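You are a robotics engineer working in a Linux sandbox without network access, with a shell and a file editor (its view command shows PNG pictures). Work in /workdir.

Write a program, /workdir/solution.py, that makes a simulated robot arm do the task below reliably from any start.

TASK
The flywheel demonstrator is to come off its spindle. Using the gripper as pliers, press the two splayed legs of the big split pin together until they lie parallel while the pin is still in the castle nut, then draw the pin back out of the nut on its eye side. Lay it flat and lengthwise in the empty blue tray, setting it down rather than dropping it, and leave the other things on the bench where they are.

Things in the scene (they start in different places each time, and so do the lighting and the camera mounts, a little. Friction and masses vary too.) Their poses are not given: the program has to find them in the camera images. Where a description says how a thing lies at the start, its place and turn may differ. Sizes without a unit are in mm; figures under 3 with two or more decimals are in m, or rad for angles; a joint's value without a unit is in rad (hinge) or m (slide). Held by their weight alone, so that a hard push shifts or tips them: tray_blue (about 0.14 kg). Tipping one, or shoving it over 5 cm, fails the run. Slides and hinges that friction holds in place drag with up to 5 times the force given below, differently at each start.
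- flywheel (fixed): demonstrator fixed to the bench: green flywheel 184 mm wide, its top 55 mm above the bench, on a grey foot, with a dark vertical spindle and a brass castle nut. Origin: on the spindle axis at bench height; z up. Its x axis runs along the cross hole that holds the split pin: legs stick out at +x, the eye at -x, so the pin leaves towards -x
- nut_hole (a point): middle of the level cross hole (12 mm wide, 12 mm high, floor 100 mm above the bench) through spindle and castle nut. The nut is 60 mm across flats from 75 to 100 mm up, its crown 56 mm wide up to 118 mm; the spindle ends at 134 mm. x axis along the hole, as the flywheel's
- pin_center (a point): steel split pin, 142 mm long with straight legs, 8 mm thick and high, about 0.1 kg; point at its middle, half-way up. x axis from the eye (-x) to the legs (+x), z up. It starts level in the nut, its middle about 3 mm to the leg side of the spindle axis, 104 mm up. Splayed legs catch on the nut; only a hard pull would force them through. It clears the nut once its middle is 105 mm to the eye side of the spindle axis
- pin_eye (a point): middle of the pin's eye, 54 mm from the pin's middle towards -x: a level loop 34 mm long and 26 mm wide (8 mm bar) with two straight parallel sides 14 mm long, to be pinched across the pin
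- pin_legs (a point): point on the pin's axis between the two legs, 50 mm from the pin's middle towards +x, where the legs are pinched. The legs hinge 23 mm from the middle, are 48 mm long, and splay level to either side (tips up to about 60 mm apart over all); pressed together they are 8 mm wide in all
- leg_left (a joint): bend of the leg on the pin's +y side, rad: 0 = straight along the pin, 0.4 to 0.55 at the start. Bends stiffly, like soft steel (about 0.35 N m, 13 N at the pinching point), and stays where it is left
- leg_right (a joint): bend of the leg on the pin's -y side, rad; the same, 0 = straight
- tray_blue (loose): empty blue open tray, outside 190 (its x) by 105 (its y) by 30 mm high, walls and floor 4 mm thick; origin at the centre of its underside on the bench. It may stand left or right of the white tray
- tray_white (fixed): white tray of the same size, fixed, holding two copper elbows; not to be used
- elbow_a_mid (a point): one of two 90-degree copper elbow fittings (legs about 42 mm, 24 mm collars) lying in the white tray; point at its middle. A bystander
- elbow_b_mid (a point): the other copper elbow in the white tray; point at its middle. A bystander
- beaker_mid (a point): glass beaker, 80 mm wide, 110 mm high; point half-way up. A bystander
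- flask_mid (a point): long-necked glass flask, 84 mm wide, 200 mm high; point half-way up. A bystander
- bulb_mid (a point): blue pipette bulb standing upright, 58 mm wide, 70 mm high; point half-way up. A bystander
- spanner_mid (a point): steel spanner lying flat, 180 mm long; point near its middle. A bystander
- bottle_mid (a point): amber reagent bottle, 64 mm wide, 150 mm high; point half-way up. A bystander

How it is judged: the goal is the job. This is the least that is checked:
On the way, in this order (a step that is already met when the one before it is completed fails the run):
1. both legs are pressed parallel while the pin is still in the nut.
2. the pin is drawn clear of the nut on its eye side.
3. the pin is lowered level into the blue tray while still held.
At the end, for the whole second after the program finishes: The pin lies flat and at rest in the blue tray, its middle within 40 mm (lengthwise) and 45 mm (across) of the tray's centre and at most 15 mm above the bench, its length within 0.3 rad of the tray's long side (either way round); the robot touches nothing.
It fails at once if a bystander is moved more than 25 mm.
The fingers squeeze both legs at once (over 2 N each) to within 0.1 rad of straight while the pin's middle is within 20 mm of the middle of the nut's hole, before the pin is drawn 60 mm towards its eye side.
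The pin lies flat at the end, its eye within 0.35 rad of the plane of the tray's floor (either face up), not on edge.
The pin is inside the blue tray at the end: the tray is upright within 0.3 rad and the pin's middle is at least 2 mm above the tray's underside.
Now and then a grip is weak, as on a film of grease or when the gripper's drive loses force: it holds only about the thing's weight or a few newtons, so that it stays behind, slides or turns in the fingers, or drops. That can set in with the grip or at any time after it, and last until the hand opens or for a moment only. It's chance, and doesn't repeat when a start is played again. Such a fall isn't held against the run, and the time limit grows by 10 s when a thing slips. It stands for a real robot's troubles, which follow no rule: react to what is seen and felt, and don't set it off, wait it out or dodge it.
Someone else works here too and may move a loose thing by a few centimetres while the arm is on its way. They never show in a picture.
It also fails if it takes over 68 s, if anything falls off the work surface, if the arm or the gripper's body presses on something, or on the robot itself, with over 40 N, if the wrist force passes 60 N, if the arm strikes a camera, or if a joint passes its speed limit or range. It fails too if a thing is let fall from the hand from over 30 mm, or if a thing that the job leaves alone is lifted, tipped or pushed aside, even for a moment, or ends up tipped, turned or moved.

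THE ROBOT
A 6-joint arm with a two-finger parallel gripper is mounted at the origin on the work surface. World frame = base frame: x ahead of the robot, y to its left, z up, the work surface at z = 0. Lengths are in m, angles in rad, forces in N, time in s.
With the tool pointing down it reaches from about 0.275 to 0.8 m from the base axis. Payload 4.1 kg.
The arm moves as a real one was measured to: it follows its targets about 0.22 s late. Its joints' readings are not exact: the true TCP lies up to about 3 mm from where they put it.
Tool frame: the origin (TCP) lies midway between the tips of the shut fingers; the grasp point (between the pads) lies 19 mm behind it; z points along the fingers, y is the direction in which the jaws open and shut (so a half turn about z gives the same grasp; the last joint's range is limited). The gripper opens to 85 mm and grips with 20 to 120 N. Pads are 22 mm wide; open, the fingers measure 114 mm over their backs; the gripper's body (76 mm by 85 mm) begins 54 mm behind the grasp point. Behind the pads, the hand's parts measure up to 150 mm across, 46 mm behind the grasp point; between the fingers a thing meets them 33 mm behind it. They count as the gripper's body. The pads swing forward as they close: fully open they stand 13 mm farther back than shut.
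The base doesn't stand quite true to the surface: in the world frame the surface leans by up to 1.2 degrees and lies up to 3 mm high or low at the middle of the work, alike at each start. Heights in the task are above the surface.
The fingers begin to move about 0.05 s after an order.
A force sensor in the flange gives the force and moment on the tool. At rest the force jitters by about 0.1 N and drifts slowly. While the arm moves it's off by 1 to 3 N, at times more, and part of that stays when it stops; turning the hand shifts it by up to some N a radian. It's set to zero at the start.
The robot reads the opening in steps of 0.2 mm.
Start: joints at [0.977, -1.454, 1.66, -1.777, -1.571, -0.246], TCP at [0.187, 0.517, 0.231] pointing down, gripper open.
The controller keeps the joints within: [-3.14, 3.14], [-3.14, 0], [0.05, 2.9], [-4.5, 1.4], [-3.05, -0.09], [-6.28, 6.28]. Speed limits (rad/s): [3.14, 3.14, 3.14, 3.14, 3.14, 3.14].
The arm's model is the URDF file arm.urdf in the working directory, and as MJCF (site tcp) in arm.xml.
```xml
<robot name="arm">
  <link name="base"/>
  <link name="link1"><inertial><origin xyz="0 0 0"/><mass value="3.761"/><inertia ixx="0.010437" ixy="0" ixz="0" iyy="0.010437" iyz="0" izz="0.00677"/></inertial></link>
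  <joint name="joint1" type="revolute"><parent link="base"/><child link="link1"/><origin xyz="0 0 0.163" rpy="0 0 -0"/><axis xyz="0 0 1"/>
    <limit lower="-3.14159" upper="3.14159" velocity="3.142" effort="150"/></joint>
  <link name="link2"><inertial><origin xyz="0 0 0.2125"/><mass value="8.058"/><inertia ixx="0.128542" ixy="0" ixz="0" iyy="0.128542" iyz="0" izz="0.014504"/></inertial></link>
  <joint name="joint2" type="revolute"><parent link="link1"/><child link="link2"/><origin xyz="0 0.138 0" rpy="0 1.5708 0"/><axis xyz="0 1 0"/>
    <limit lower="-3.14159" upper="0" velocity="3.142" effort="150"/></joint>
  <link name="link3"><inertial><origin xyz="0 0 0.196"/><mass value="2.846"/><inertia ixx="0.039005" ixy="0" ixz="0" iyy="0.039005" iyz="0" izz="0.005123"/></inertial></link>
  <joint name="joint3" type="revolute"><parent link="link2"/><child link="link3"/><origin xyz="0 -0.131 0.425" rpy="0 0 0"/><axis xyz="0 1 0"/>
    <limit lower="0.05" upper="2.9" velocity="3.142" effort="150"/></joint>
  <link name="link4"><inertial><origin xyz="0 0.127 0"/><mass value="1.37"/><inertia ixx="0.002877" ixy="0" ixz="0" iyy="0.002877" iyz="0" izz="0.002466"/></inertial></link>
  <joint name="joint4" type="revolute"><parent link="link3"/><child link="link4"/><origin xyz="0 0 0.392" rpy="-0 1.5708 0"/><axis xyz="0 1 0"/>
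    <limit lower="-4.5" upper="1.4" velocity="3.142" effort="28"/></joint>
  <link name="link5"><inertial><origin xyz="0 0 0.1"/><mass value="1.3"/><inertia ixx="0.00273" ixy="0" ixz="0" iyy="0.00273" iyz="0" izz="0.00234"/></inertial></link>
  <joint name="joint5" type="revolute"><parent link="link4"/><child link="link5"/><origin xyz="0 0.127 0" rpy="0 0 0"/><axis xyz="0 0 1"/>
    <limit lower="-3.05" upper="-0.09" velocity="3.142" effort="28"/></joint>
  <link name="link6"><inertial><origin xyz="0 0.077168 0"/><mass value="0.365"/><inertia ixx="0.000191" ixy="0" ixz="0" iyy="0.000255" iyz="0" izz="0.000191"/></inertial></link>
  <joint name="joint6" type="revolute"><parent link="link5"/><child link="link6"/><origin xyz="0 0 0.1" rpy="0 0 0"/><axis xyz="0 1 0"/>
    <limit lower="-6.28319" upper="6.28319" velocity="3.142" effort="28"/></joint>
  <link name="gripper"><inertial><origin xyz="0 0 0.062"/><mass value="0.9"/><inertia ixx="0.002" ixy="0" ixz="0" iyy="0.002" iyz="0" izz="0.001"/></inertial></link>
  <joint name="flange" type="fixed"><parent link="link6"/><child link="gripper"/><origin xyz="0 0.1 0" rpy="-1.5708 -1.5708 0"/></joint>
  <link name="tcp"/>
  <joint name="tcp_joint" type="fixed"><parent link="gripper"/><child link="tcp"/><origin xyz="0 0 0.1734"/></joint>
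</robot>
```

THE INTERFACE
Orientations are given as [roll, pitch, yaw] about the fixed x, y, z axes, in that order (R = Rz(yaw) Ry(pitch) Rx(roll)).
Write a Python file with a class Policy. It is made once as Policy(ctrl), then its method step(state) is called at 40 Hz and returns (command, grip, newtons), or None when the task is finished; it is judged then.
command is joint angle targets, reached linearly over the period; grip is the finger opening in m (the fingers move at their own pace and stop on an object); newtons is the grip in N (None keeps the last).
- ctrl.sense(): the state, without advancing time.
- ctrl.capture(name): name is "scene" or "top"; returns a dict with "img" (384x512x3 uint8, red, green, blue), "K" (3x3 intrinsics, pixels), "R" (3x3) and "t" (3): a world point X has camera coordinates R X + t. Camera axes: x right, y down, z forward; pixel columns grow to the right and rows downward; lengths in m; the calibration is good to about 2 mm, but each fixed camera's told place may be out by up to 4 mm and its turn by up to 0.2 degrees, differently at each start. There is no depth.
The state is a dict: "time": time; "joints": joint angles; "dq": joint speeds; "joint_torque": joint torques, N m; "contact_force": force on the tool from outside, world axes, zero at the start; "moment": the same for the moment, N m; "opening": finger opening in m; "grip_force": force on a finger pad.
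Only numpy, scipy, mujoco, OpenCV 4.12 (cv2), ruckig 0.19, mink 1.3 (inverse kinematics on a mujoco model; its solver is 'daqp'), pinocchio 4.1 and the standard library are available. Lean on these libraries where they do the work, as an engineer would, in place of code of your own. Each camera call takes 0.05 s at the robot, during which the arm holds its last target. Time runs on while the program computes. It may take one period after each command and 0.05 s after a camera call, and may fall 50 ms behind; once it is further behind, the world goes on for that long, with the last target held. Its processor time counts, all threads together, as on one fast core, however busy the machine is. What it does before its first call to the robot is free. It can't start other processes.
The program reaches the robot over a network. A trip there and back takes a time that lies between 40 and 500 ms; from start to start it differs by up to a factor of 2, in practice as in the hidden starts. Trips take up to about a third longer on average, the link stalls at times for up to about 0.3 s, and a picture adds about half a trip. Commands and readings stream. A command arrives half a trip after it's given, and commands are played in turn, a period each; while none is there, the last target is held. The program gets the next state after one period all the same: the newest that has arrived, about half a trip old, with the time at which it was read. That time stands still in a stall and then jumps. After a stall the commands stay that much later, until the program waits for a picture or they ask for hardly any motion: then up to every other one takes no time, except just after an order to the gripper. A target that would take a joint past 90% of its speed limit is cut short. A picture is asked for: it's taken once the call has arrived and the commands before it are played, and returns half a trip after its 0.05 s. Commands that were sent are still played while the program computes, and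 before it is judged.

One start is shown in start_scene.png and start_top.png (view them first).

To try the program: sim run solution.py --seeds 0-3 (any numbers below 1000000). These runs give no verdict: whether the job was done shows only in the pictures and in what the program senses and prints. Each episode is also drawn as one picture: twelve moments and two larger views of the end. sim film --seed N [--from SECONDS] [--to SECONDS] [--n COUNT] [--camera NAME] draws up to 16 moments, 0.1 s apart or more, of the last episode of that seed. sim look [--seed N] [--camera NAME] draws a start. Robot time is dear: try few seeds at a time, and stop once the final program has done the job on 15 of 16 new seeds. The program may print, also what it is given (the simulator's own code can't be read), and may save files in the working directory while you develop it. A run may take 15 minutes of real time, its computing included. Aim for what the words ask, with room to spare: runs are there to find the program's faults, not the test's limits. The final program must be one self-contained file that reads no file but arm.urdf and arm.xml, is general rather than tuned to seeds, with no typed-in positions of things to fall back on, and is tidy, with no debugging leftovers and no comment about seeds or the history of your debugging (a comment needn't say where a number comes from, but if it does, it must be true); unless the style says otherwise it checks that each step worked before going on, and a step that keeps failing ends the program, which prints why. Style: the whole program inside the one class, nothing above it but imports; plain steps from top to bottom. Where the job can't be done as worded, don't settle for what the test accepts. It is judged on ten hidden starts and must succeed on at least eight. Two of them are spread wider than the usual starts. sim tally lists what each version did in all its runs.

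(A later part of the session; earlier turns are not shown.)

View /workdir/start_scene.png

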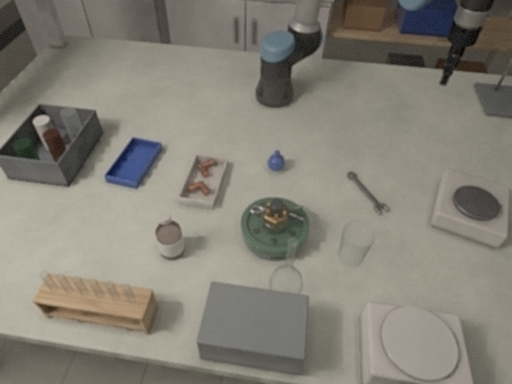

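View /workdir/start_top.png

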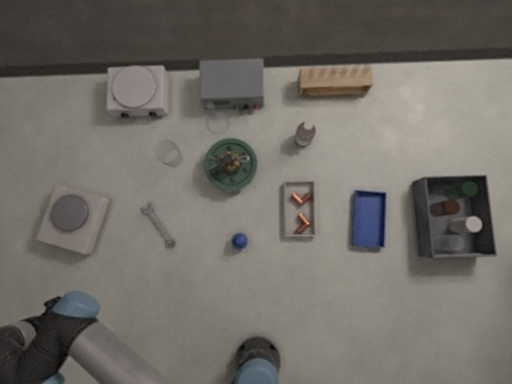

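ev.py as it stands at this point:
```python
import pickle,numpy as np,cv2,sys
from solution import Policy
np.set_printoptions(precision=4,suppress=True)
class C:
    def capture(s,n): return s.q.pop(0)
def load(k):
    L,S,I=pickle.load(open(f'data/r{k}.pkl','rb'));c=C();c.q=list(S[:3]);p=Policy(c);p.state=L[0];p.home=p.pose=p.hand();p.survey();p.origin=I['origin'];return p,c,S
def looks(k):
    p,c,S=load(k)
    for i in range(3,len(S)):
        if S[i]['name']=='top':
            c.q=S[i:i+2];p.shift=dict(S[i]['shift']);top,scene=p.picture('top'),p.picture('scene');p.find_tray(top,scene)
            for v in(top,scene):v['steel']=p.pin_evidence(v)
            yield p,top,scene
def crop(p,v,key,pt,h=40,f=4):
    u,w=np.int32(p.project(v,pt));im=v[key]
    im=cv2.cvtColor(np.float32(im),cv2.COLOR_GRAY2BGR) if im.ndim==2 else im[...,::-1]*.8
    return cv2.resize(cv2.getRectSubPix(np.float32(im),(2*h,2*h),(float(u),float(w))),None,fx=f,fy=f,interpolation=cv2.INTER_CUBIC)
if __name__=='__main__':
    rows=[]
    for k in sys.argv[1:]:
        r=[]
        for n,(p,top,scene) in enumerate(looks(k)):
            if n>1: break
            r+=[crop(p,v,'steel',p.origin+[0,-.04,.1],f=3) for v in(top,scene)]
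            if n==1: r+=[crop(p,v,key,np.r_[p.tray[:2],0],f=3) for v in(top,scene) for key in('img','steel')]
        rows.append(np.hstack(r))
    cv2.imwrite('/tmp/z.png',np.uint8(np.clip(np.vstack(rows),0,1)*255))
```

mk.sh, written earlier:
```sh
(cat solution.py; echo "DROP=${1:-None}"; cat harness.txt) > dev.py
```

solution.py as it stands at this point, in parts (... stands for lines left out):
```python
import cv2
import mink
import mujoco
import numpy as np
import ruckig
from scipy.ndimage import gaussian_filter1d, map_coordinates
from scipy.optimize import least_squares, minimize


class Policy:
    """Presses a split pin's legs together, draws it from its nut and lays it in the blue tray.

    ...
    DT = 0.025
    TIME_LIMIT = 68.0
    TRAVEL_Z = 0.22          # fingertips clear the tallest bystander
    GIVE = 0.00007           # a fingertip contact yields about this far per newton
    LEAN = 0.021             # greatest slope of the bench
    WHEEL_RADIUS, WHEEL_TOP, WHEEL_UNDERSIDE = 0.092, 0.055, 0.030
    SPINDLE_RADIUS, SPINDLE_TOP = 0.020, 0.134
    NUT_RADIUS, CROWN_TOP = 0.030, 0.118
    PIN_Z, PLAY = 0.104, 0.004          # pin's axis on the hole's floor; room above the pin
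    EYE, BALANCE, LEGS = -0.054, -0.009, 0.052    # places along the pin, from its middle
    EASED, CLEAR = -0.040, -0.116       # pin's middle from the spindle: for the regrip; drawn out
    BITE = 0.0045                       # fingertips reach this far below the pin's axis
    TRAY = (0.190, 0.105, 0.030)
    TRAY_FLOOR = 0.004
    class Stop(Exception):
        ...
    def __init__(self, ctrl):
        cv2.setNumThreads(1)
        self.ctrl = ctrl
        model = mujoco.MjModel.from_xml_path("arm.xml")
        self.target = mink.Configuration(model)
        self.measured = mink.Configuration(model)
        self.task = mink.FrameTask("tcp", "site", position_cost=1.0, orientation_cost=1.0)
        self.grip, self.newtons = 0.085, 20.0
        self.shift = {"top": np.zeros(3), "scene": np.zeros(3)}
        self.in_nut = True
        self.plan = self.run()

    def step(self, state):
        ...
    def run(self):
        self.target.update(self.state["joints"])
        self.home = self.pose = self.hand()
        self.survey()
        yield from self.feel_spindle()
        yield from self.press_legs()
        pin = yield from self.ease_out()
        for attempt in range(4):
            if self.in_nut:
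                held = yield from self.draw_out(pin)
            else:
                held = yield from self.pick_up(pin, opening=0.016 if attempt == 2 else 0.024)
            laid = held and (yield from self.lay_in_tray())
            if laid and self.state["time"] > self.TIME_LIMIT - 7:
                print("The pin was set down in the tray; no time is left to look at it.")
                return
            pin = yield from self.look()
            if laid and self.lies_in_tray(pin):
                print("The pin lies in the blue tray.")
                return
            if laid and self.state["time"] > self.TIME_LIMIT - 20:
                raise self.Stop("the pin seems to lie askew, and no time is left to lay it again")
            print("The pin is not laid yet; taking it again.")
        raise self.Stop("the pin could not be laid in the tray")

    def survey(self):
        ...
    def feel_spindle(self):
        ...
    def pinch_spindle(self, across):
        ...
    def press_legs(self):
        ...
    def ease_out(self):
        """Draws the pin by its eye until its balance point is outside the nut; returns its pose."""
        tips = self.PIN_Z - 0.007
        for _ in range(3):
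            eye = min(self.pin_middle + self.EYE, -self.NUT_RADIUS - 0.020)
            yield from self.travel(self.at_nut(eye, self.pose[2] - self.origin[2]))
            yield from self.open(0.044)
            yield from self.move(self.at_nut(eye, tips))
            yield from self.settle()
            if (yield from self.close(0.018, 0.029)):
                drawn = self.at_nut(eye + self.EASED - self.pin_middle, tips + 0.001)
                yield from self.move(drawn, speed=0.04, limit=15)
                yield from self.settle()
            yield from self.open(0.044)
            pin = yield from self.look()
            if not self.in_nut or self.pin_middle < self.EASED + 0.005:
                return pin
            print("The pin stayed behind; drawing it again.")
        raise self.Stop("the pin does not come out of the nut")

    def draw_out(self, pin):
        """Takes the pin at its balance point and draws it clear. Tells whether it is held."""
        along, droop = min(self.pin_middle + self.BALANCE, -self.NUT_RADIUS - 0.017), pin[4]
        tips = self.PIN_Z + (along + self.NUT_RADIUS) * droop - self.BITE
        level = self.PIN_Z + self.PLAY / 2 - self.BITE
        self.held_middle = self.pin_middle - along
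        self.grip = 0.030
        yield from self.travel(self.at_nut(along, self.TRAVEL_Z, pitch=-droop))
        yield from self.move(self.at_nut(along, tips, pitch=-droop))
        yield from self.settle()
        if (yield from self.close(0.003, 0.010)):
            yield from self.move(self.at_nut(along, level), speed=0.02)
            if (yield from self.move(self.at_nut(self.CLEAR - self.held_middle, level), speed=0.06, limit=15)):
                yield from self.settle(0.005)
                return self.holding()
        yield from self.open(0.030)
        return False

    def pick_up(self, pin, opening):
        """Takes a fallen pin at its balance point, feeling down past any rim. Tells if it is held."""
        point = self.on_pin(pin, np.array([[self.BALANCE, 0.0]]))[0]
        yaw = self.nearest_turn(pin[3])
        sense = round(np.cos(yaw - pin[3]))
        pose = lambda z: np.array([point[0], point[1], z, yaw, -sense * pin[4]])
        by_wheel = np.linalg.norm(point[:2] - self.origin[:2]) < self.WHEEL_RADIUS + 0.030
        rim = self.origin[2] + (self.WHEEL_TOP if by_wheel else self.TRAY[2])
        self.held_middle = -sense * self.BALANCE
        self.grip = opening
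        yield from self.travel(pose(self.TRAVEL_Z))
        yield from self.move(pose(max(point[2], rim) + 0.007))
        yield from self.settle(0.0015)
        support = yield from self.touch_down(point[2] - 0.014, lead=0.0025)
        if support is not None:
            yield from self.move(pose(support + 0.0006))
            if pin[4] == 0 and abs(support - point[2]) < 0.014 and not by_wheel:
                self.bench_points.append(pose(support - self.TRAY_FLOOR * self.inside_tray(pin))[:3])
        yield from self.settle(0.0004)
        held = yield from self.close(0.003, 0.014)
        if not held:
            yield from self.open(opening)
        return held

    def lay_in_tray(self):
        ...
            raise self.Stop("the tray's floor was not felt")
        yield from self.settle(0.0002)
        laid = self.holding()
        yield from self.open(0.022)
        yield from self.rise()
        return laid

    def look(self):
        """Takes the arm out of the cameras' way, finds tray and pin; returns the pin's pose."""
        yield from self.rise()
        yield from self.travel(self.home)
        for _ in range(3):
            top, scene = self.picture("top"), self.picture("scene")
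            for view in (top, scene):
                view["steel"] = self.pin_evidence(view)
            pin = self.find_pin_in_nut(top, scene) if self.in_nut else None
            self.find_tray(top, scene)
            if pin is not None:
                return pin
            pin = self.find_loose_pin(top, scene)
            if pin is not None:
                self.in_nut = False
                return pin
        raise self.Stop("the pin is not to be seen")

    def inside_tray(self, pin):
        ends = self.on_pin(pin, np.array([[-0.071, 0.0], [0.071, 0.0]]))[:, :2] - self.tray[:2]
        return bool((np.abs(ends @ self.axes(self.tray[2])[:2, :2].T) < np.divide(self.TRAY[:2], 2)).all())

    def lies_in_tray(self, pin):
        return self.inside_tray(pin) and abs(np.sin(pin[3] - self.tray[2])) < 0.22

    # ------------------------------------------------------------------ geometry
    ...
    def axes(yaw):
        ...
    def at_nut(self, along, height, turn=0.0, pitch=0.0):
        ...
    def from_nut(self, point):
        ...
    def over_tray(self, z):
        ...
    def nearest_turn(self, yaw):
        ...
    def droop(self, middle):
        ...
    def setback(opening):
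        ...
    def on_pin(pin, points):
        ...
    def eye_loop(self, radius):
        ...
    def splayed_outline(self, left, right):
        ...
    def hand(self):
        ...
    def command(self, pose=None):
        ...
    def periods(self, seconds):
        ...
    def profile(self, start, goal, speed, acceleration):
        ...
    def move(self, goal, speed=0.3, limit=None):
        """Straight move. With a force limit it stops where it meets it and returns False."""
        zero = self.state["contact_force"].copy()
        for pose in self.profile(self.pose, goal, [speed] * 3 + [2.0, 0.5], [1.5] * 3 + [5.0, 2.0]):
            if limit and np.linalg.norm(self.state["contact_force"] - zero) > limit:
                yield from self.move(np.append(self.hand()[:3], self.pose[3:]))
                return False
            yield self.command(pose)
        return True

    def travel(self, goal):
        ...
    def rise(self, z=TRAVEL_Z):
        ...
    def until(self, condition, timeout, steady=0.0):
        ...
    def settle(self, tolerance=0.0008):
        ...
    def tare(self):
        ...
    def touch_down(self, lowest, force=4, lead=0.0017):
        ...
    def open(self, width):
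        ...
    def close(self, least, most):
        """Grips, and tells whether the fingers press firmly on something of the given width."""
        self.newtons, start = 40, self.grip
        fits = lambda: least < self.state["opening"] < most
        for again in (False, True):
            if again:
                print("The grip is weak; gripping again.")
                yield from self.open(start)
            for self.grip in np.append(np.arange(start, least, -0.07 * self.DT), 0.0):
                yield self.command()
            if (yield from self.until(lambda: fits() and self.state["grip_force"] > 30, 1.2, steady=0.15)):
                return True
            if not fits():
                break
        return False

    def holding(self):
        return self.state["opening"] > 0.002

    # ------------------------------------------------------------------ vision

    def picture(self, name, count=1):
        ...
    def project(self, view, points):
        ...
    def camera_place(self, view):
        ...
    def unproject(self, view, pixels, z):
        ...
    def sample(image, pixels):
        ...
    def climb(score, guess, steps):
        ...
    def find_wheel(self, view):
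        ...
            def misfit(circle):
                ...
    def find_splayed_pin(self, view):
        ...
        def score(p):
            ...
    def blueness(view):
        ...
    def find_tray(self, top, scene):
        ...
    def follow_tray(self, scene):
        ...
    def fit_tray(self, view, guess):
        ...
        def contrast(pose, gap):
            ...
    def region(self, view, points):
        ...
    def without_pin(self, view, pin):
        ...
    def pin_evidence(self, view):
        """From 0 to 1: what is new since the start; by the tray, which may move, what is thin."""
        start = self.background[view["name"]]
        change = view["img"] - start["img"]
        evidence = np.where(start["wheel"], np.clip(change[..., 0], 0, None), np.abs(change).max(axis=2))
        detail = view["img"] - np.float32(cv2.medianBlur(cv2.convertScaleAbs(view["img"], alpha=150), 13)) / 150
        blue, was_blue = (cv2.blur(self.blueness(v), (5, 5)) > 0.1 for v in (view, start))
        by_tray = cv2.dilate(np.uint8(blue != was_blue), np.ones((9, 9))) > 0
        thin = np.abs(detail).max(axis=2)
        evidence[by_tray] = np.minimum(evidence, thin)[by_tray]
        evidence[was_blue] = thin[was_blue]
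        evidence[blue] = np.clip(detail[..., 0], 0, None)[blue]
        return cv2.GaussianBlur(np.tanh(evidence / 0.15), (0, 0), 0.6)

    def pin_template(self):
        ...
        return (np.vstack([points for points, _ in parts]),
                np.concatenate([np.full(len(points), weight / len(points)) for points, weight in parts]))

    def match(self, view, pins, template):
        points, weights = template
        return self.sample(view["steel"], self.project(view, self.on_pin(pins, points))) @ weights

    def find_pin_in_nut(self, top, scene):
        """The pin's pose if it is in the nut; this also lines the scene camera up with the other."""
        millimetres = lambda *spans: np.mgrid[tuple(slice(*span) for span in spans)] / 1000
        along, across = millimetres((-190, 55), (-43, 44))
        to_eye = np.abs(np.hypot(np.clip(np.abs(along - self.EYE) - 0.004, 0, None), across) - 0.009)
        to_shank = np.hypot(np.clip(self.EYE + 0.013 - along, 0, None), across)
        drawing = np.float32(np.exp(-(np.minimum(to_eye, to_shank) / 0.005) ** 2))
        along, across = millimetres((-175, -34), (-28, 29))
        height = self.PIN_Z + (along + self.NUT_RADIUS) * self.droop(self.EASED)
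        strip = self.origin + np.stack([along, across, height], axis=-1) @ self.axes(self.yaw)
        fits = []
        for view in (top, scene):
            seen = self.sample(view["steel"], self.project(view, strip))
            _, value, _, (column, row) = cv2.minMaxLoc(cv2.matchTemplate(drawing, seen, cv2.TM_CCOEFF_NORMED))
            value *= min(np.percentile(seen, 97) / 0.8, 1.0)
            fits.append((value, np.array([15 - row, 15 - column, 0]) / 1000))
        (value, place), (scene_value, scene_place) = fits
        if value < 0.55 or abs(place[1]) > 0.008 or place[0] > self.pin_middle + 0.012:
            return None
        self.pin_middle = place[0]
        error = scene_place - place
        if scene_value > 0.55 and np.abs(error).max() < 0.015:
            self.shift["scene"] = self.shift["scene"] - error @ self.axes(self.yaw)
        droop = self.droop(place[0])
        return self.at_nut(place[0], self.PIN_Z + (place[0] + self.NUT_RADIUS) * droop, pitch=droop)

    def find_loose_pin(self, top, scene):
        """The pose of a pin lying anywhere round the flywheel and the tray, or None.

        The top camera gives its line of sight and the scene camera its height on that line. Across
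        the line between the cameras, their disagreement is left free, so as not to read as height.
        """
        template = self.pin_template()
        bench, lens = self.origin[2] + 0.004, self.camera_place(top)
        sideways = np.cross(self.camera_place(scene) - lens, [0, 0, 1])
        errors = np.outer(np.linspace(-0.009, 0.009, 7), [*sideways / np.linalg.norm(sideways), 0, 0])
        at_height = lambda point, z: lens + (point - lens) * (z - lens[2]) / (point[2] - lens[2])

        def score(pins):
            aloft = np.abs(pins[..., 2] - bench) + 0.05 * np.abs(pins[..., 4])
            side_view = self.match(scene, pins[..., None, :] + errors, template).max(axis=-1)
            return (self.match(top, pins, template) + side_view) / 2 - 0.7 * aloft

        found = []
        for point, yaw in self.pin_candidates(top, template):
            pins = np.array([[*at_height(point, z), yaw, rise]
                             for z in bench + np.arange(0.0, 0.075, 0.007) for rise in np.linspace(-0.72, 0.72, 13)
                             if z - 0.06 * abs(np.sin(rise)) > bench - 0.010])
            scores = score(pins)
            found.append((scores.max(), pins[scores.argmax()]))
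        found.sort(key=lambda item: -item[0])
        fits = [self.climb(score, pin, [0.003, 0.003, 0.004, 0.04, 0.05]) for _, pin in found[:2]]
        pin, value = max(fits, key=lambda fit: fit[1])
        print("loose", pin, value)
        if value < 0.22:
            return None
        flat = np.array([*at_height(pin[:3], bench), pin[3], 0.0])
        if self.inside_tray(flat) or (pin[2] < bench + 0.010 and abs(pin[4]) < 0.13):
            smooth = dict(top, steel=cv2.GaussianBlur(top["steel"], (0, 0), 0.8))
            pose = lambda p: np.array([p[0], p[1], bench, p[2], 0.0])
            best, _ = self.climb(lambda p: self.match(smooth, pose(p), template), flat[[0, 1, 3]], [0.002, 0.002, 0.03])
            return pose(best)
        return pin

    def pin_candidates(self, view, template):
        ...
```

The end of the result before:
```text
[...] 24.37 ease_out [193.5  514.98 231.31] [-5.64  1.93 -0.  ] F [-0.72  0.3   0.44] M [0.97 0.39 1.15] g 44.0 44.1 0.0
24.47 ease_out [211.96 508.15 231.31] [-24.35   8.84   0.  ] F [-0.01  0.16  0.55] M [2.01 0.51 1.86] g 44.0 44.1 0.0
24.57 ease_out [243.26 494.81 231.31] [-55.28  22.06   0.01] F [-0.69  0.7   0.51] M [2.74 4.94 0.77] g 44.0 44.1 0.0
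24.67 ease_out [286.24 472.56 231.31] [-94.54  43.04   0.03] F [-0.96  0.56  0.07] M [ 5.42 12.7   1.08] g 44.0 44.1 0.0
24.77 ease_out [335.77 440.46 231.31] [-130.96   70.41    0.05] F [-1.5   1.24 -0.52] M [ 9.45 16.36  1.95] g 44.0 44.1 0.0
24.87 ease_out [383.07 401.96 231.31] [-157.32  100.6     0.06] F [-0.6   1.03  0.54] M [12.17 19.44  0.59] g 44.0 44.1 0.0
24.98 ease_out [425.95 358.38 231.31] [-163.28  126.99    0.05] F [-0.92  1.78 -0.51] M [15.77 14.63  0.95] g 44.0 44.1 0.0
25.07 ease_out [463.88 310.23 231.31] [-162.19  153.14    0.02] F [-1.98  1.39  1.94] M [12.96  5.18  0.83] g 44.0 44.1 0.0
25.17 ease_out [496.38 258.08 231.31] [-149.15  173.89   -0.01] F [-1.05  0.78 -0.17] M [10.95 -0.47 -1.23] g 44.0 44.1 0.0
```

```bash
cd /workdir; python3 - <<'E'
h=open('harness.txt').read()
h=h.replace("            if n!='ease_out'","            if n=='look':\n                kk=int(abs(s.shots[0]['t'].sum())*1e6);x+=f' ID {kk}';pickle.dump((s.log[:1],s.shots,dict(origin=s.origin,yaw=s.yaw)),open(f'/workdir/data/r{kk}.pkl','wb'))\n            if n!='ease_out'")
open('harness.txt','w').write(h)
E
sh mk.sh; sed -i 's/^        pin = yield from self.ease_out()/&\n        return/' dev.py; sim run dev.py --seeds 17
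```

```text
seed 17: ran (26.12 s, 0.08 s of it while the program computed)
  peaks (forces smoothed over 0.04 s; joint_speed as a share of its limit): {'wrist_N': 15.12, 'joint_speed': 0.62}
  printed:
    12.9 feel_spindle F15 None origin [ 0.6673  0.0245 -0.0014] yaw 1.464 shift [ 1.5446 -3.9248 -1.3621] start 0.0027
    17.5 press_legs F15 None 
    24.2 look F4 [ 0.6627 -0.0183  0.1016  1.4636  0.08  ] nut True [-43.     0.   102.96] tray [ 0.5542 -0.4255  0.1181] sshift [-5.6445  3.6249 -1.3621] intray [155.772  391.5516] ID 1728642
    ID 1728642
seed 17 drawn, picture: /workdir/pics/film_39_17.png
1 run
```

```bash
cd /workdir; cat > nut.py <<'E'
from ev import *
import glob,solution,inspect
rows=[]
om=cv2.minMaxLoc
for f in sorted(glob.glob('data/r*.pkl')):
    k=f[6:-4]
    for n,(p,top,scene) in enumerate(looks(k)):
        if n>1: break
        p.pin_middle=0.003;vals=[]
        def mm(a): r=om(a);vals.append((round(r[1],2),15-r[3][1],15-r[3][0]));return r
        cv2.minMaxLoc=mm;r=p.find_pin_in_nut(top,scene);cv2.minMaxLoc=om
        print(k,n,vals,None if r is None else round(p.pin_middle*1e3))
        if n==0 and (k=='1728642' or vals[0][0]<.75): rows.append(np.hstack([crop(p,v,key,p.origin+[0,-.05,.1],h=30,f=5) for v in(top,scene) for key in('img','steel')]))
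cv2.imwrite('/tmp/z.png',np.uint8(np.clip(np.vstack(rows),0,1)*255))
E
python3 nut.py
```

View /tmp/z.png

```text
1694772 0 [(0.89, -44, 1), (0.86, -42, -3)] -44
1694772 1 [(0.49, 5, 7), (0.72, 6, -6)] None
1697946 0 [(0.74, -46, 1), (0.7, -48, 9)] -46
1697946 1 [(0.32, -79, 12), (0.7, -6, 5)] None
1698444 0 [(0.89, -44, 1), (0.88, -45, -2)] -44
1698444 1 [(0.79, -66, 5), (0.87, -66, 2)] -66
1701471 0 [(0.88, -45, -1), (0.68, -45, 3)] -45
1701471 1 [(0.68, -5, 3), (0.38, -21, 12)] None
1705729 0 [(0.83, -44, 1), (0.81, -41, -2)] -44
1705729 1 [(0.56, -4, 5), (0.34, 1, -5)] None
1711386 0 [(0.73, -44, 0), (0.73, -44, 5)] -44
1711386 1 [(0.44, -89, -2), (0.7, -3, -1)] None
1711594 0 [(0.88, -44, 1), (0.82, -45, -2)] -44
1711594 1 [(0.54, 7, 8), (0.36, 5, -4)] None
1713555 0 [(0.68, -45, 1), (0.79, -50, -1)] -45
1713555 1 [(0.54, -22, -8), (0.58, -6, 1)] None
1722948 0 [(0.9, -42, 0), (0.76, -35, -5)] -42
1722948 1 [(0.66, -4, 0), (0.7, 10, 1)] None
1725877 0 [(0.85, -44, -1), (0.64, -40, 4)] -44
1725877 1 [(0.61, -8, -1), (0.44, -9, 4)] None
1728642 0 [(0.65, -43, 2), (0.85, -46, -4)] -43
1728695 0 [(0.92, -11, -7), (0.89, -11, -4)] -11
1728695 1 [(0.85, -39, -2), (0.78, -38, -6)] -39
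1731409 0 [(0.83, -47, -2), (0.79, -45, -1)] -47
1731409 1 [(0.57, -2, -5), (0.46, -79, -15)] None
1737199 0 [(0.84, -45, 1), (0.69, -52, 3)] -45
1737199 1 [(0.66, -5, 8), (0.73, 6, 4)] None
1745456 0 [(0.8, -42, 1), (0.81, -42, 2)] -42
1745456 1 [(0.45, -89, -2), (0.57, 4, -8)] None
1745462 0 [(0.72, -44, 0), (0.8, -48, 1)] -44
1745462 1 [(0.58, -28, -5), (0.52, -2, 3)] None
1751839 0 [(0.88, -45, 1), (0.66, -46, -1)] -45
1751839 1 [(0.56, -10, 2), (0.7, -2, 15)] None
1755715 0 [(0.87, -40, 0), (0.78, -38, -3)] -40
1755715 1 [(0.19, -89, -9), (0.61, 15, -14)] None
```

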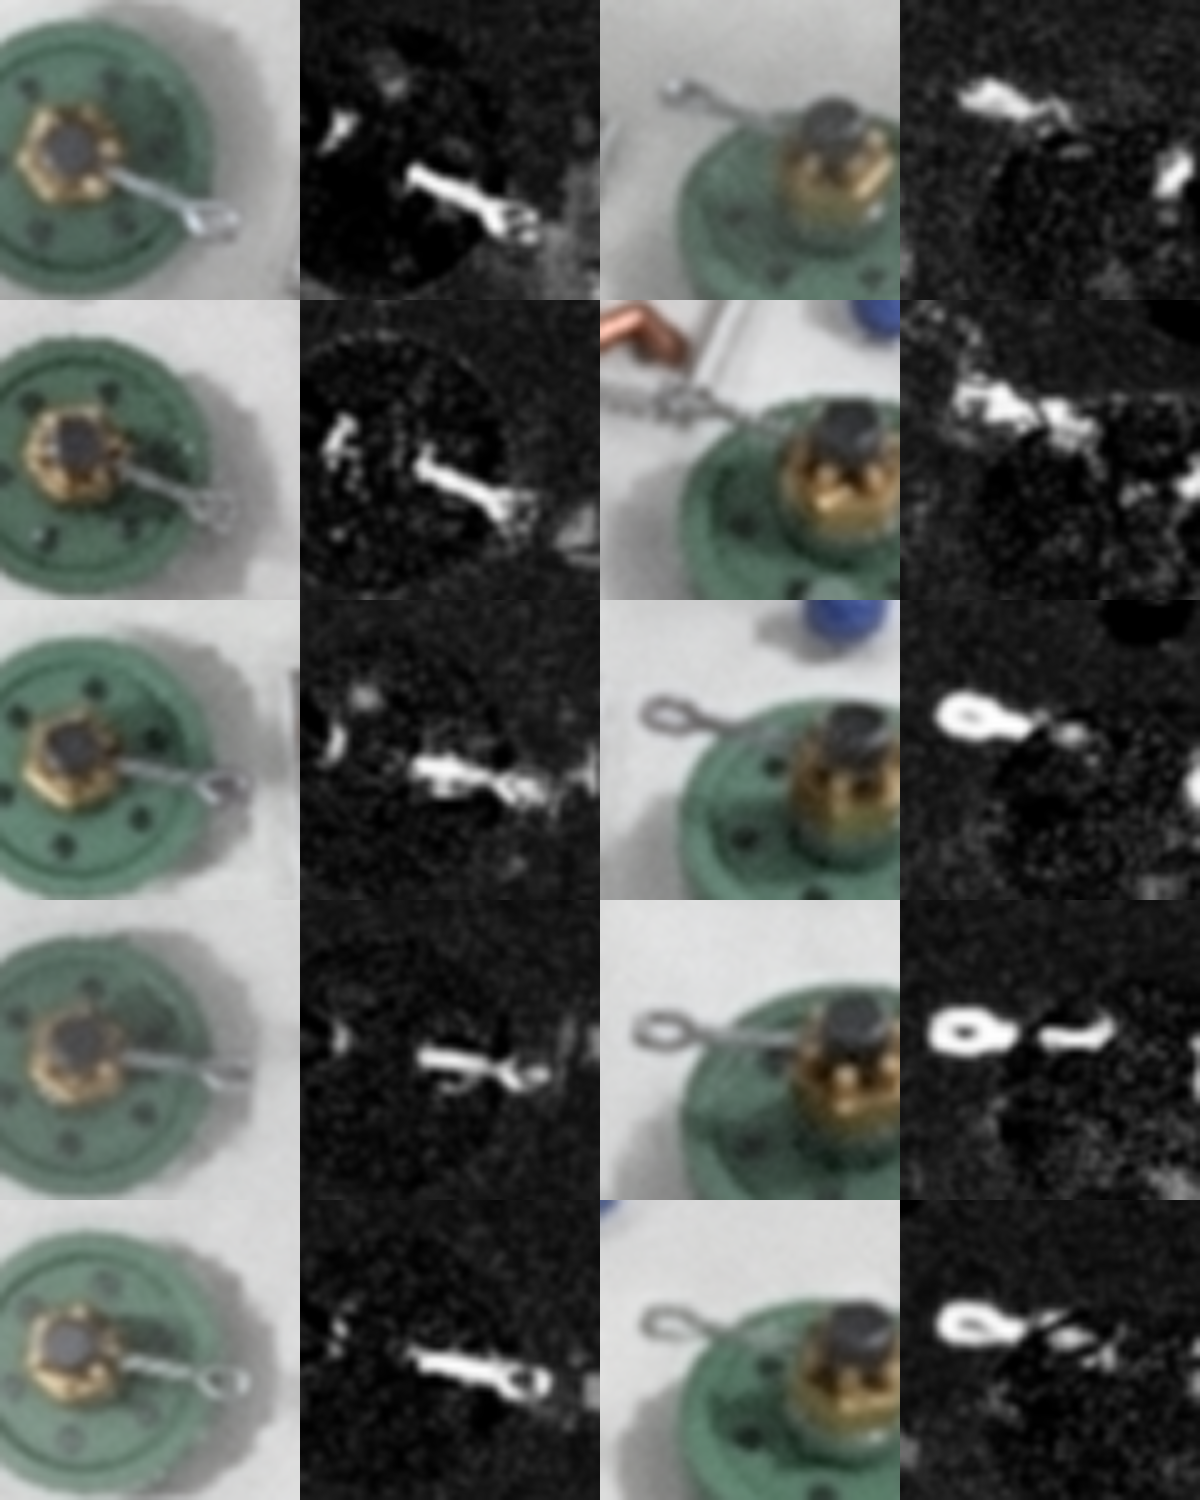

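```bash
cd /workdir; python3 - <<'E'
s=open('solution.py').read()
def rep(a,b):
    global s
    assert s.count(a)==1,(a,s.count(a)); s=s.replace(a,b)
def block(a,b,new):
    global s
    i=s.index(a);j=s.index(b,i);s=s[:i]+new+s[j:]
rep("import gaussian_filter1d, map_coordinates","import gaussian_filter1d, map_coordinates, maximum_filter1d")
rep('''            pin = yield from self.look()
            if laid and self.lies''','''            stayed = self.in_nut and not held
            pin = yield from self.look((-0.090, self.pin_middle + 0.008) if stayed else None)
            if laid and self.lies''')
block("            if (yield from self.close(0.018","            if not self.in_nut or",'''            drawn = self.at_nut(eye + self.EASED - self.pin_middle, tips + 0.001)
            followed = ((yield from self.close(0.018, 0.029))
                        and (yield from self.move(drawn, speed=0.04, limit=15, unless=self.weak)))
            yield from self.settle()
            innermost = self.EASED if followed and not self.weak() else self.pin_middle
            yield from self.open(0.044)
            pin = yield from self.look((self.EASED - 0.014, innermost + 0.008))
''')
block("        yield from self.move(self.at_nut(along, tips, pitch=-droop))","    def pick_up",'''        yield from self.move(grasp)
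        for _ in range(3):
            yield from self.settle()
            if not (yield from self.close(0.003, 0.010)):
                break
            if ((yield from self.move(self.at_nut(along, level), speed=0.02, unless=self.weak))
                    and (yield from self.move(out, speed=0.05, limit=15, unless=can_regrip))):
                yield from self.settle(0.005)
                return self.holding()
            print("The grip weakened or the pin caught; giving it back to the nut.")
            shifted = self.from_nut(self.hand()[:3])[0] < along - 0.004
            yield from self.move(grasp, speed=0.05)
            yield from self.settle()
            if shifted:
                break
            yield from self.open(0.030)
        yield from self.open(0.030)
        return False

''')
rep('''        self.held_middle = self.pin_middle - along
''','''        self.held_middle = self.pin_middle - along
        grasp, out = self.at_nut(along, tips, pitch=-droop), self.at_nut(self.CLEAR - self.held_middle, level)
        can_regrip = lambda: self.weak() and self.from_nut(self.hand()[:3])[0] - self.BALANCE > -0.065
''')
rep('''    def look(self):
        """Takes the arm out of the cameras' way, finds tray and pin; returns the pin's pose."""
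''','''    def look(self, nut_span):
        """Takes the arm out of the cameras' way, finds tray and pin; returns the pin's pose.

        nut_span bounds the pin's middle along the hole, or is None if it has left the nut.
        """
''')
block("            pin = self.find_pin_in_nut(top, scene) if","        raise self.Stop(\"the pin is not to be seen\")",'''            pin = self.find_pin_in_nut(top, scene, nut_span) if nut_span else None
            self.in_nut = pin is not None
            self.find_tray(top, scene)
            if pin is None:
                pin = self.find_loose_pin(top, scene)
            if pin is not None:
                return pin
''')
rep("        self.in_nut = True\n","")
block("    def move(","                yield from self.move(np.append",'''    def move(self, goal, speed=0.3, limit=np.inf, unless=lambda: False):
        """Straight move. It stops short and returns False at a force limit or on a condition."""
        zero = self.state["contact_force"].copy()
        for pose in self.profile(self.pose, goal, [speed] * 3 + [2.0, 0.5], [1.5] * 3 + [5.0, 2.0]):
            if np.linalg.norm(self.state["contact_force"] - zero) > limit or unless():
''')
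rep('fits() and self.state["grip_force"] > 30','fits() and not self.weak()')
rep("    def holding(self):",'''    def weak(self):
        return self.state["grip_force"] < 0.75 * self.newtons

    def holding(self):''')
rep("def find_pin_in_nut(self, top, scene):","def find_pin_in_nut(self, top, scene, span):")
block("        fits = []\n","    def find_loose_pin",'''        maps = []
        for view in (top, scene):
            seen = self.sample(view["steel"], self.project(view, strip))
            strength = min(np.percentile(seen, 97) / 0.8, 1.0)
            maps.append(strength * cv2.matchTemplate(drawing, seen, cv2.TM_CCOEFF_NORMED))
        above, aside = maps
        middles, offsets = (0.015 - np.arange(size) / 1000 for size in above.shape)
        scores = (above.max(axis=1) + maximum_filter1d(aside.max(axis=1), 9)) / 2
        row = np.where((span[0] < middles) & (middles < span[1]), scores, 0).argmax()
        print("innut", scores[row], middles[row])
        if scores[row] < 0.48:
            return None
        if min(above[row].max(), aside[row].max()) > 0.5:
            error = offsets[aside[row].argmax()] - offsets[above[row].argmax()]
            self.shift["scene"] = self.shift["scene"] - error * self.axes(self.yaw)[1]
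        self.pin_middle = middle = middles[row]
        droop = self.droop(middle)
        return self.at_nut(middle, self.PIN_Z + (middle + self.NUT_RADIUS) * droop, pitch=droop)

''')
rep('''        return cv2.GaussianBlur(np.tanh(evidence / 0.15)''','''        copper = np.maximum(*(v["img"][..., 0] - 1.35 * v["img"][..., 1] for v in (view, start))) > 0.02
        evidence[cv2.dilate(np.uint8(copper), np.ones((3, 3))) > 0] = 0
        return cv2.GaussianBlur(np.tanh(evidence / 0.15)''')
rep('''        """From 0 to 1: what is new since the start; by the tray, which may move, what is thin."""''','''        """From 0 to 1, where the pin may be: what is new since the start and not copper.

        On the dark wheel only brightening counts; by the tray, which may move, only what is thin.
        """''')
rep('''            side_view = self''','''            sunk = np.clip(bench - 0.006 - pins[..., 2] + 0.065 * np.abs(np.sin(pins[..., 4])), 0, None)
            side_view = self''')
rep("/ 2 - 0.7 * aloft","/ 2 - 0.7 * aloft - 15 * sunk")
rep('''        pose = lambda z: np.array([point[0], point[1], z, yaw, -sense * pin[4]])
        by_wheel = np.linalg.norm(point[:2] - self.origin[:2]) < self.WHEEL_RADIUS + 0.030
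''','''        pose = lambda z: np.array([point[0], point[1], z, yaw, -sense * np.clip(pin[4], -0.5, 0.5)])
        from_spindle = np.linalg.norm(point[:2] - self.origin[:2])
        if from_spindle < self.NUT_RADIUS + 0.022:
            raise self.Stop("the pin lies too close to the nut for the fingers")
        by_wheel = from_spindle < self.WHEEL_RADIUS + 0.030
''')
open('solution.py','w').write(s)
E
cat > nut.py <<'E'
from ev import *
import glob
for f in sorted(glob.glob('data/r*.pkl')):
    k=f[6:-4]
    for n,(p,top,scene) in enumerate(looks(k)):
        if n>2: break
        print(k,n,end=' ');r=p.find_pin_in_nut(top,scene,(-.054,.01) if n==0 else (-.09,-.032))
        if r is None: p.find_loose_pin(top,scene)
E
python3 nut.py
```

```text
1694772 0 innut 0.8734295 -0.044
1694772 1 innut 0.13197967 -0.033
loose [ 0.5578 -0.4029  0.0028  3.0845 -0.021 ] 0.7362041197080218
1697946 0 innut 0.72085536 -0.046
1697946 1 innut 0.14895976 -0.074
loose [ 0.5932 -0.3781  0.0054 -0.1614 -0.0003] 0.788451385230662
1698444 0 innut 0.882129 -0.044
1698444 1 innut 0.830874 -0.066
1698444 2 innut 0.06865154 -0.033
loose [ 0.4165 -0.3701  0.0075 -3.0373 -0.0115] 0.5622397420382488
1701471 0 innut 0.7830719 -0.045
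1701471 1 innut 0.15498607 -0.033
loose [ 0.5914 -0.1915  0.0078 -0.0055  0.0404] 0.5579684694929501
1705729 0 innut 0.8211386 -0.044
1705729 1 innut 0.074849896 -0.057999999999999996
loose [ 0.4392 -0.0862  0.0065  0.0582  0.0321] 0.6276558986308763
1711386 0 innut 0.7297809 -0.044
1711386 1 innut 0.2624266 -0.089
loose [ 0.5609 -0.2469  0.0056  0.0364  0.0183] 0.7413831974707338
1711594 0 innut 0.8501917 -0.044
1711594 1 innut 0.06662576 -0.033
loose [ 0.5395 -0.3199  0.0038  0.0919 -0.0108] 0.8109898269737708
1713555 0 innut 0.7345507 -0.046
1713555 1 innut 0.26214963 -0.033
loose [ 0.4817 -0.2566  0.0054  0.0877  0.0309] 0.7044659139195761
1722948 0 innut 0.826929 -0.041
1722948 1 innut 0.20519775 -0.033
loose [ 0.6794 -0.1847  0.0114  0.1673  0.0426] 0.7530742607475966
1722948 2 innut 0.19061512 -0.033
loose [ 0.6801 -0.1845  0.0118  0.0773  0.0519] 0.7298712872194624
1725877 0 innut 0.72982943 -0.044
1725877 1 innut 0.2221868 -0.033
loose [ 0.5792 -0.1635  0.0179  2.9684  0.3195] 0.5065987601294175
1725877 2 innut 0.22288865 -0.033
loose [ 0.4404 -0.4086  0.0133 -3.0837  0.0966] 0.5527635966145157
1728642 0 innut 0.7423773 -0.043000000000000003
1728695 0 innut 0.908326 -0.011
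1728695 1 innut 0.8131392 -0.039
1728695 2 innut 0.14265645 -0.089
loose [ 0.5202 -0.0662  0.0114  1.7627  0.1584] 0.40265783092370405
1731409 0 innut 0.81154954 -0.047
1731409 1 innut 0.19132394 -0.064
loose [ 0.5192 -0.1595  0.0062  3.1465 -0.0001] 0.7289089253451201
1731409 2 innut 0.19967893 -0.065
loose [ 0.519  -0.1597  0.005  -3.1383 -0.0033] 0.7243428617446775
1737199 0 innut 0.7579028 -0.046
1737199 1 innut 0.20343968 -0.033
loose [ 0.6324 -0.1529  0.0037 -3.0123  0.0024] 0.7250998914194557
1737199 2 innut 0.24418245 -0.033
loose [ 0.6324 -0.1544  0.0037 -3.0144  0.0002] 0.7371725025652833
1745456 0 innut 0.80463904 -0.042
1745456 1 innut 0.17137964 -0.089
loose [ 0.4123 -0.0812  0.002  -3.0376 -0.0663] 0.7979259263325058
1745462 0 innut 0.75653195 -0.044
1745462 1 innut 0.23438439 -0.033
loose [ 0.5398 -0.3459  0.004  -0.0654  0.0089] 0.8074358175129785
1751839 0 innut 0.7688075 -0.045
1751839 1 innut 0.24005714 -0.033
loose [ 0.4178 -0.4145  0.0014 -0.0967 -0.0635] 0.6718812555819863
1755715 0 innut 0.8296261 -0.04
1755715 1 innut 0.12178773 -0.089
loose [ 0.6026 -0.0019  0.0029  0.6101 -0.0466] 0.5444772384772465
1755715 2 innut 0.08109883 -0.033
loose [ 0.5543 -0.3423  0.0004  0.0252 -0.0351] 0.7620182352222865
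```

```bash
cd /workdir; sh mk.sh; sim run dev.py --seeds 20-27 | grep -v drawn | cut -c1-220; cp dev.py dev2.py; cat >> dev2.py <<'E'
Base2=Policy
class Policy(Base2):
    def step(s,st):
        if s.tag=='draw_out' and not hasattr(s,'done'):
            if st['grip_force']>30 and not hasattr(s,'g0'): s.g0=st['time']
            if hasattr(s,'g0') and st['time']>s.g0+(0.35 if int(abs(s.shots[0]['t'].sum())*1e6)==1697946 else 1.3):
                if st['opening']>0.012: s.done=1
                else: st=dict(st,grip_force=8.)
        return Base2.step(s,st)
E
sim run dev2.py --seeds 0-1 | grep -v drawn | cut -c1-220
```

```text
seed 20: ran (47.96 s, 2.34 s of it while the program computed)
  peaks (forces smoothed over 0.04 s; joint_speed as a share of its limit): {'wrist_N': 25.39, 'joint_speed': 0.65}; upsets: ['tray_blue was moved 26 mm at 33.0 s']
  printed:
    13.1 feel_spindle F26 None origin [ 0.4307  0.0378 -0.0023] yaw 1.595 shift [-1.2875  2.1442 -2.3461] start 0.0010
    17.3 press_legs F38 None 
    innut 0.8161402 -0.044
    24.0 look F4 [ 0.4318 -0.0062  0.1005  1.5947  0.08  ] nut True [-44.     0.   102.88] tray [ 0.3919 -0.414   3.0256] sshift [-3.9989 -0.0957 -2.3461] intray [   7.5192 -409.6565] ID 1712138
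    31.1 draw_out F4 True  gripF [10, 40]
    42.1 lay_in_tray F19 True tray [ 0.3707 -0.3986  3.0193] zmin -0.0033 gripF [40]
    loose [ 0.3663 -0.4124  0.0051  3.0061 -0.0001] 0.7395717482487378
    44.5 look F12 [ 0.3663 -0.4136  0.0017  3.0103  0.    ] nut False [-449.7258   75.1946    4.    ] tray [ 0.3706 -0.3984  3.0237] sshift [-3.9989 -0.0957 -2.3461] intray [ 2.425  15.6575] ID 1712138
    The pin lies in the blue tray.
    ID 1712138
seed 21: ran (49.0 s, 1.4 s of it while the program computed)
  peaks (forces smoothed over 0.04 s; joint_speed as a share of its limit): {'wrist_N': 20.27, 'joint_speed': 0.62}
  printed:
    14.8 feel_spindle F18 None origin [ 0.6315  0.0169 -0.0016] yaw 1.201 shift [-3.0778 -4.0958 -1.634 ] start 0.0043
    19.3 press_legs F27 None 
    innut 0.7239543 -0.049
    26.2 look F4 [ 0.6137 -0.0288  0.1008  1.2011  0.08  ] nut True [-49.     0.   102.48] tray [ 0.6473 -0.2852  3.058 ] sshift [ 2.7973 -1.0841 -1.634 ] intray [  54.8753 -252.7652] ID 1722205
    33.5 draw_out F4 True  gripF [10, 40]
    44.4 lay_in_tray F15 True tray [ 0.6461 -0.2876  3.0885] zmin -0.0006 gripF [40]
    loose [ 0.6497 -0.2863  0.0039 -0.0705 -0.0059] 0.6713265354949223
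    46.5 look F6 [ 0.6511 -0.2873  0.0024 -0.0511  0.    ] nut False [-276.585  -128.2783    4.    ] tray [ 0.6474 -0.2852  3.0579] sshift [ 2.7973 -1.0841 -1.634 ] intray [-3.8372  1.8764] ID 1722205
    The pin lies in the blue tray.
    ID 1722205
seed 22: ran (56.28 s, 2.68 s of it while the program computed)
  peaks (forces smoothed over 0.04 s; joint_speed as a share of its limit): {'wrist_N': 17.67, 'joint_speed': 0.71}
  printed:
    13.6 feel_spindle F20 None origin [ 0.5459  0.1495 -0.0007] yaw 1.700 shift [-0.2879  1.0977 -0.7055] start 0.0036
    17.9 press_legs F18 None 
    innut 0.8490402 -0.027000000000000003
    24.6 look F5 [0.5493 0.1227 0.1035 1.6998 0.08  ] nut True [-27.     0.   104.24] tray [ 0.4981 -0.3086  3.0988] sshift [ 3.9668  0.5146 -0.7055] intray [ -32.7143 -433.0457] ID 1714355
    The pin stayed behind; drawing it again.
    innut 0.80148846 -0.04
    32.8 look F5 [0.551  0.1098 0.1025 1.6998 0.08  ] nut True [-40.   -0.  103.2] tray [ 0.4982 -0.3084  3.1014] sshift [ 2.9751  0.386  -0.7055] intray [ -35.9563 -419.9301] ID 1714355
    39.4 draw_out F4 True  gripF [20, 40]
    50.6 lay_in_tray F16 True tray [ 0.4979 -0.3093  3.1079] zmin -0.0017 gripF [40]
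    loose [ 0.4981 -0.3115  0.0028 -3.1642 -0.01  ] 0.6696440644624362
    52.8 look F7 [ 0.498  -0.3116  0.0033 -3.1744  0.    ] nut False [-451.0883  106.7364    4.    ] tray [ 0.4982 -0.3085  3.0976] sshift [ 2.9751  0.386  -0.7055] intray [-0.016   3.0849] ID 1714355
    The pin lies in the blue tray.
    ID 1714355
seed 23: ran (43.03 s, 1.57 s of it while the program computed)
  peaks (forces smoothed over 0.04 s; joint_speed as a share of its limit): {'wrist_N': 19.0, 'joint_speed': 0.62}; upsets: ['tray_blue was moved 27 mm at 17.7 s']
  printed:
    12.5 feel_spindle F24 None origin [ 0.4938  0.1446 -0.001 ] yaw 1.231 shift [ 0.2882  1.0716 -0.9943] start 0.0032
    16.7 press_legs F16 None 
    innut 0.79003423 -0.045
    23.0 look F4 [0.4788 0.1022 0.1018 1.2307 0.08  ] nut True [-45.   -0.  102.8] tray [ 0.5606 -0.137   3.1357] sshift [ 5.6563 -2.0015 -0.9943] intray [  83.2273 -238.6812] ID 1719938
    29.5 draw_out F3 True  gripF [30, 40]
    38.4 lay_in_tray F17 True tray [ 0.5606 -0.1375  3.1407] zmin 0.0035 gripF [10, 30, 40]
    loose [ 0.5637 -0.1514  0.0028 -0.0074 -0.0291] 0.6640104922263753
    40.3 look F9 [ 0.5637 -0.1516  0.003   0.0038  0.    ] nut False [-255.9417 -164.7112    4.    ] tray [ 0.5609 -0.1369  3.1357] sshift [ 5.6563 -2.0015 -0.9943] intray [-2.8311 14.6813] ID 1719938
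    The pin lies in the blue tray.
    ID 1719938
seed 24: ran (47.32 s, 1.32 s of it while the program computed)
  peaks (forces smoothed over 0.04 s; joint_speed as a share of its limit): {'wrist_N': 16.59, 'joint_speed': 0.79}; upsets: ['tray_blue was moved 35 mm at 3.2 s']
  printed:
    13.8 feel_spindle F17 None origin [ 0.5963  0.1709 -0.0002] yaw 1.573 shift [ 2.2298 -3.732  -0.1875] start 0.0048
    18.3 press_legs F16 None 
    innut 0.8062373 -0.046
    25.2 look F5 [0.5964 0.1249 0.1025 1.5727 0.08  ] nut True [-46.    -0.   102.72] tray [ 0.5689 -0.0579  3.0296] sshift [ 0.      0.     -0.1875] intray [  -6.8795 -184.8017] ID 1730004
    32.4 draw_out F5 True  gripF [20, 40]
    42.6 lay_in_tray F17 True tray [ 0.5643 -0.0564  3.0093] zmin 0.0017 gripF [40]
    loose [ 0.5675 -0.0445  0.0076  3.0155 -0.0015] 0.8240567675543281
    44.4 look F6 [ 0.5683 -0.0449  0.0038  3.0128  0.    ] nut False [-215.763    28.4724    4.    ] tray [ 0.5689 -0.058   3.0319] sshift [ 0.      0.     -0.1875] intray [  2.019 -12.949] ID 1730004
    The pin lies in the blue tray.
    ID 1730004
seed 25: ran (48.63 s, 1.06 s of it while the program computed)
  peaks (forces smoothed over 0.04 s; joint_speed as a share of its limit): {'wrist_N': 23.61, 'joint_speed': 0.62}
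  printed:
    13.9 feel_spindle F26 None origin [ 0.4702  0.0539 -0.002 ] yaw 1.460 shift [ 1.7833 -0.0171 -1.9926] start 0.0007
    18.3 press_legs F13 None 
    innut 0.80653834 -0.044
    25.0 look F3 [0.4654 0.0102 0.1009 1.4602 0.08  ] nut True [-44.     0.   102.88] tray [ 0.5729 -0.2857  0.0722] sshift [-0.9939  0.1103 -1.9926] intray [-85.9128 302.8807] ID 1734060
    The grip weakened or the pin caught; giving it back to the nut.
    33.4 draw_out F4 True  gripF [10, 20, 40]
    44.0 lay_in_tray F17 True tray [ 0.5718 -0.2856  0.0694] zmin -0.0010 gripF [40]
    loose [ 0.5724 -0.286   0.0063  0.0742  0.0373] 0.6940845428561244
    46.1 look F5 [ 0.5731 -0.2872  0.002   0.0621  0.    ] nut False [-327.7088 -139.8856    4.    ] tray [ 0.5729 -0.2859  0.0716] sshift [-0.9939  0.1103 -1.9926] intray [ 0.0755 -1.4069] ID 1734060
    The pin lies in the blue tray.
    ID 1734060
seed 26: ran (47.41 s, 1.09 s of it while the program computed)
  peaks (forces smoothed over 0.04 s; joint_speed as a share of its limit): {'wrist_N': 18.22, 'joint_speed': 0.79}
  printed:
    14.0 feel_spindle F19 None origin [ 0.5712  0.1725 -0.0003] yaw 1.758 shift [ 0.4133 -0.4051 -0.2931] start 0.0041
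    18.6 press_legs F11 None 
    innut 0.834656 -0.045
    25.1 look F3 [0.5796 0.1283 0.1025 1.7576 0.08  ] nut True [-45.   -0.  102.8] tray [ 0.4685 -0.1559  0.0059] sshift [-2.9478 -0.5572 -0.2931] intray [112.7513 283.5311] ID 1735022
    32.0 draw_out F4 True  gripF [20, 40]
    43.0 lay_in_tray F20 True tray [ 0.4638 -0.1563  0.0107] zmin -0.0001 gripF [40]
    loose [ 0.4593 -0.1604  0.0046 -3.1165 -0.0086] 0.6802452049661641
    44.9 look F4 [ 0.4595 -0.1619  0.0037 -3.0393  0.    ] nut False [-307.8342  171.8747    4.    ] tray [ 0.4685 -0.1558  0.0053] sshift [-2.9478 -0.5572 -0.2931] intray [-9.0256 -5.9976] ID 1735022
    The pin lies in the blue tray.
    ID 1735022
seed 27: ran (47.86 s, 0.68 s of it while the program computed)
  peaks (forces smoothed over 0.04 s; joint_speed as a share of its limit): {'wrist_N': 18.19, 'joint_speed': 0.62}; upsets: ['tray_blue was moved 32 mm at 3.5 s']
  printed:
    14.9 feel_spindle F17 None origin [ 0.6754 -0.0353 -0.002 ] yaw 1.403 shift [-1.478   1.7335 -2.0327] start 0.0038
    19.6 press_legs F21 None 
    innut 0.81429446 -0.043000000000000003
    26.5 look F5 [ 0.6682 -0.0777  0.1009  1.4029  0.08  ] nut True [-43.     0.   102.96] tray [ 0.5392 -0.1936  0.0988] sshift [-1.9719  0.3343 -2.0327] intray [139.8063 102.5739] ID 1720140
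    33.5 draw_out F3 True  gripF [30, 40]
    43.5 lay_in_tray F20 True tray [ 0.5376 -0.1943  0.1015] zmin -0.0003 gripF [40]
    loose [ 0.543  -0.207   0.0051  0.0958 -0.0081] 0.7537624010242976
    45.5 look F7 [ 0.5436 -0.2081  0.002   0.1003  0.    ] nut False [-192.3555  101.0893    4.    ] tray [ 0.5392 -0.1936  0.0979] sshift [-1.9719  0.3343 -2.0327] intray [  2.9749 -14.7735] ID 1720140
    The pin lies in the blue tray.
    ID 1720140
8 run
seed 0: ran (49.43 s, 0.7 s of it while the program computed)
  peaks (forces smoothed over 0.04 s; joint_speed as a share of its limit): {'wrist_N': 21.43, 'joint_speed': 0.62}
  printed:
    13.5 feel_spindle F22 None origin [ 0.4639  0.0356 -0.0023] yaw 1.126 shift [-4.6515 -0.4817 -2.2985] start 0.0038
    18.0 press_legs F22 None 
    innut 0.7486957 -0.045
    24.7 look F4 [ 0.4445 -0.005   0.1005  1.1256  0.08  ] nut True [-45.   -0.  102.8] tray [ 0.5878 -0.3823  3.03  ] sshift [ 3.6101 -1.7226 -2.2985] intray [ 184.3859 -359.0073] ID 1697946
    The grip weakened or the pin caught; giving it back to the nut.
    33.6 draw_out F4 True  gripF [10, 30, 40]
    44.5 lay_in_tray F15 True tray [ 0.5882 -0.3816  3.0226] zmin -0.0020 gripF [40]
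    loose [ 0.586  -0.3826  0.0053 -0.1362  0.0011] 0.7806026545562574
    46.8 look F12 [ 0.5865 -0.3836  0.0017 -0.1364  0.    ] nut False [-325.5328 -291.217     4.    ] tray [ 0.5877 -0.3823  3.0297] sshift [ 3.6101 -1.7226 -2.2985] intray [1.0137 1.4444] ID 1697946
    The pin lies in the blue tray.
    ID 1697946
seed 1: ran (45.71 s, 0.76 s of it while the program computed)
  peaks (forces smoothed over 0.04 s; joint_speed as a share of its limit): {'wrist_N': 25.09, 'joint_speed': 0.79}
  printed:
    11.9 feel_spindle F24 None origin [0.4851 0.2357 0.    ] yaw 1.980 shift [ 0.6803 -7.5922  0.0097] start 0.0016
    16.3 press_legs F25 None 
    innut 0.7832874 -0.043000000000000003
    22.5 look F5 [0.5022 0.1963 0.103  1.9797 0.08  ] nut True [-43.    -0.   102.96] tray [ 0.6398 -0.1623  0.0616] sshift [-0.9175 -0.3976  0.0097] intray [-115.2375  366.3864] ID 1737199
    The grip weakened or the pin caught; giving it back to the nut.
    30.3 draw_out F5 True  gripF [10, 20, 30, 40]
    41.1 lay_in_tray F18 True tray [ 0.6377 -0.1639  0.0852] zmin 0.0006 gripF [40]
    loose [ 0.6378 -0.1653  0.0046 -3.0559 -0.0289] 0.7302537426205616
    43.0 look F11 [ 0.6385 -0.1645  0.004  -3.0589  0.    ] nut False [-428.2409   18.4338    4.    ] tray [ 0.6397 -0.1625  0.0603] sshift [-0.9175 -0.3976  0.0097] intray [-1.3368 -1.9403] ID 1737199
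    The pin lies in the blue tray.
    ID 1737199
2 run
```

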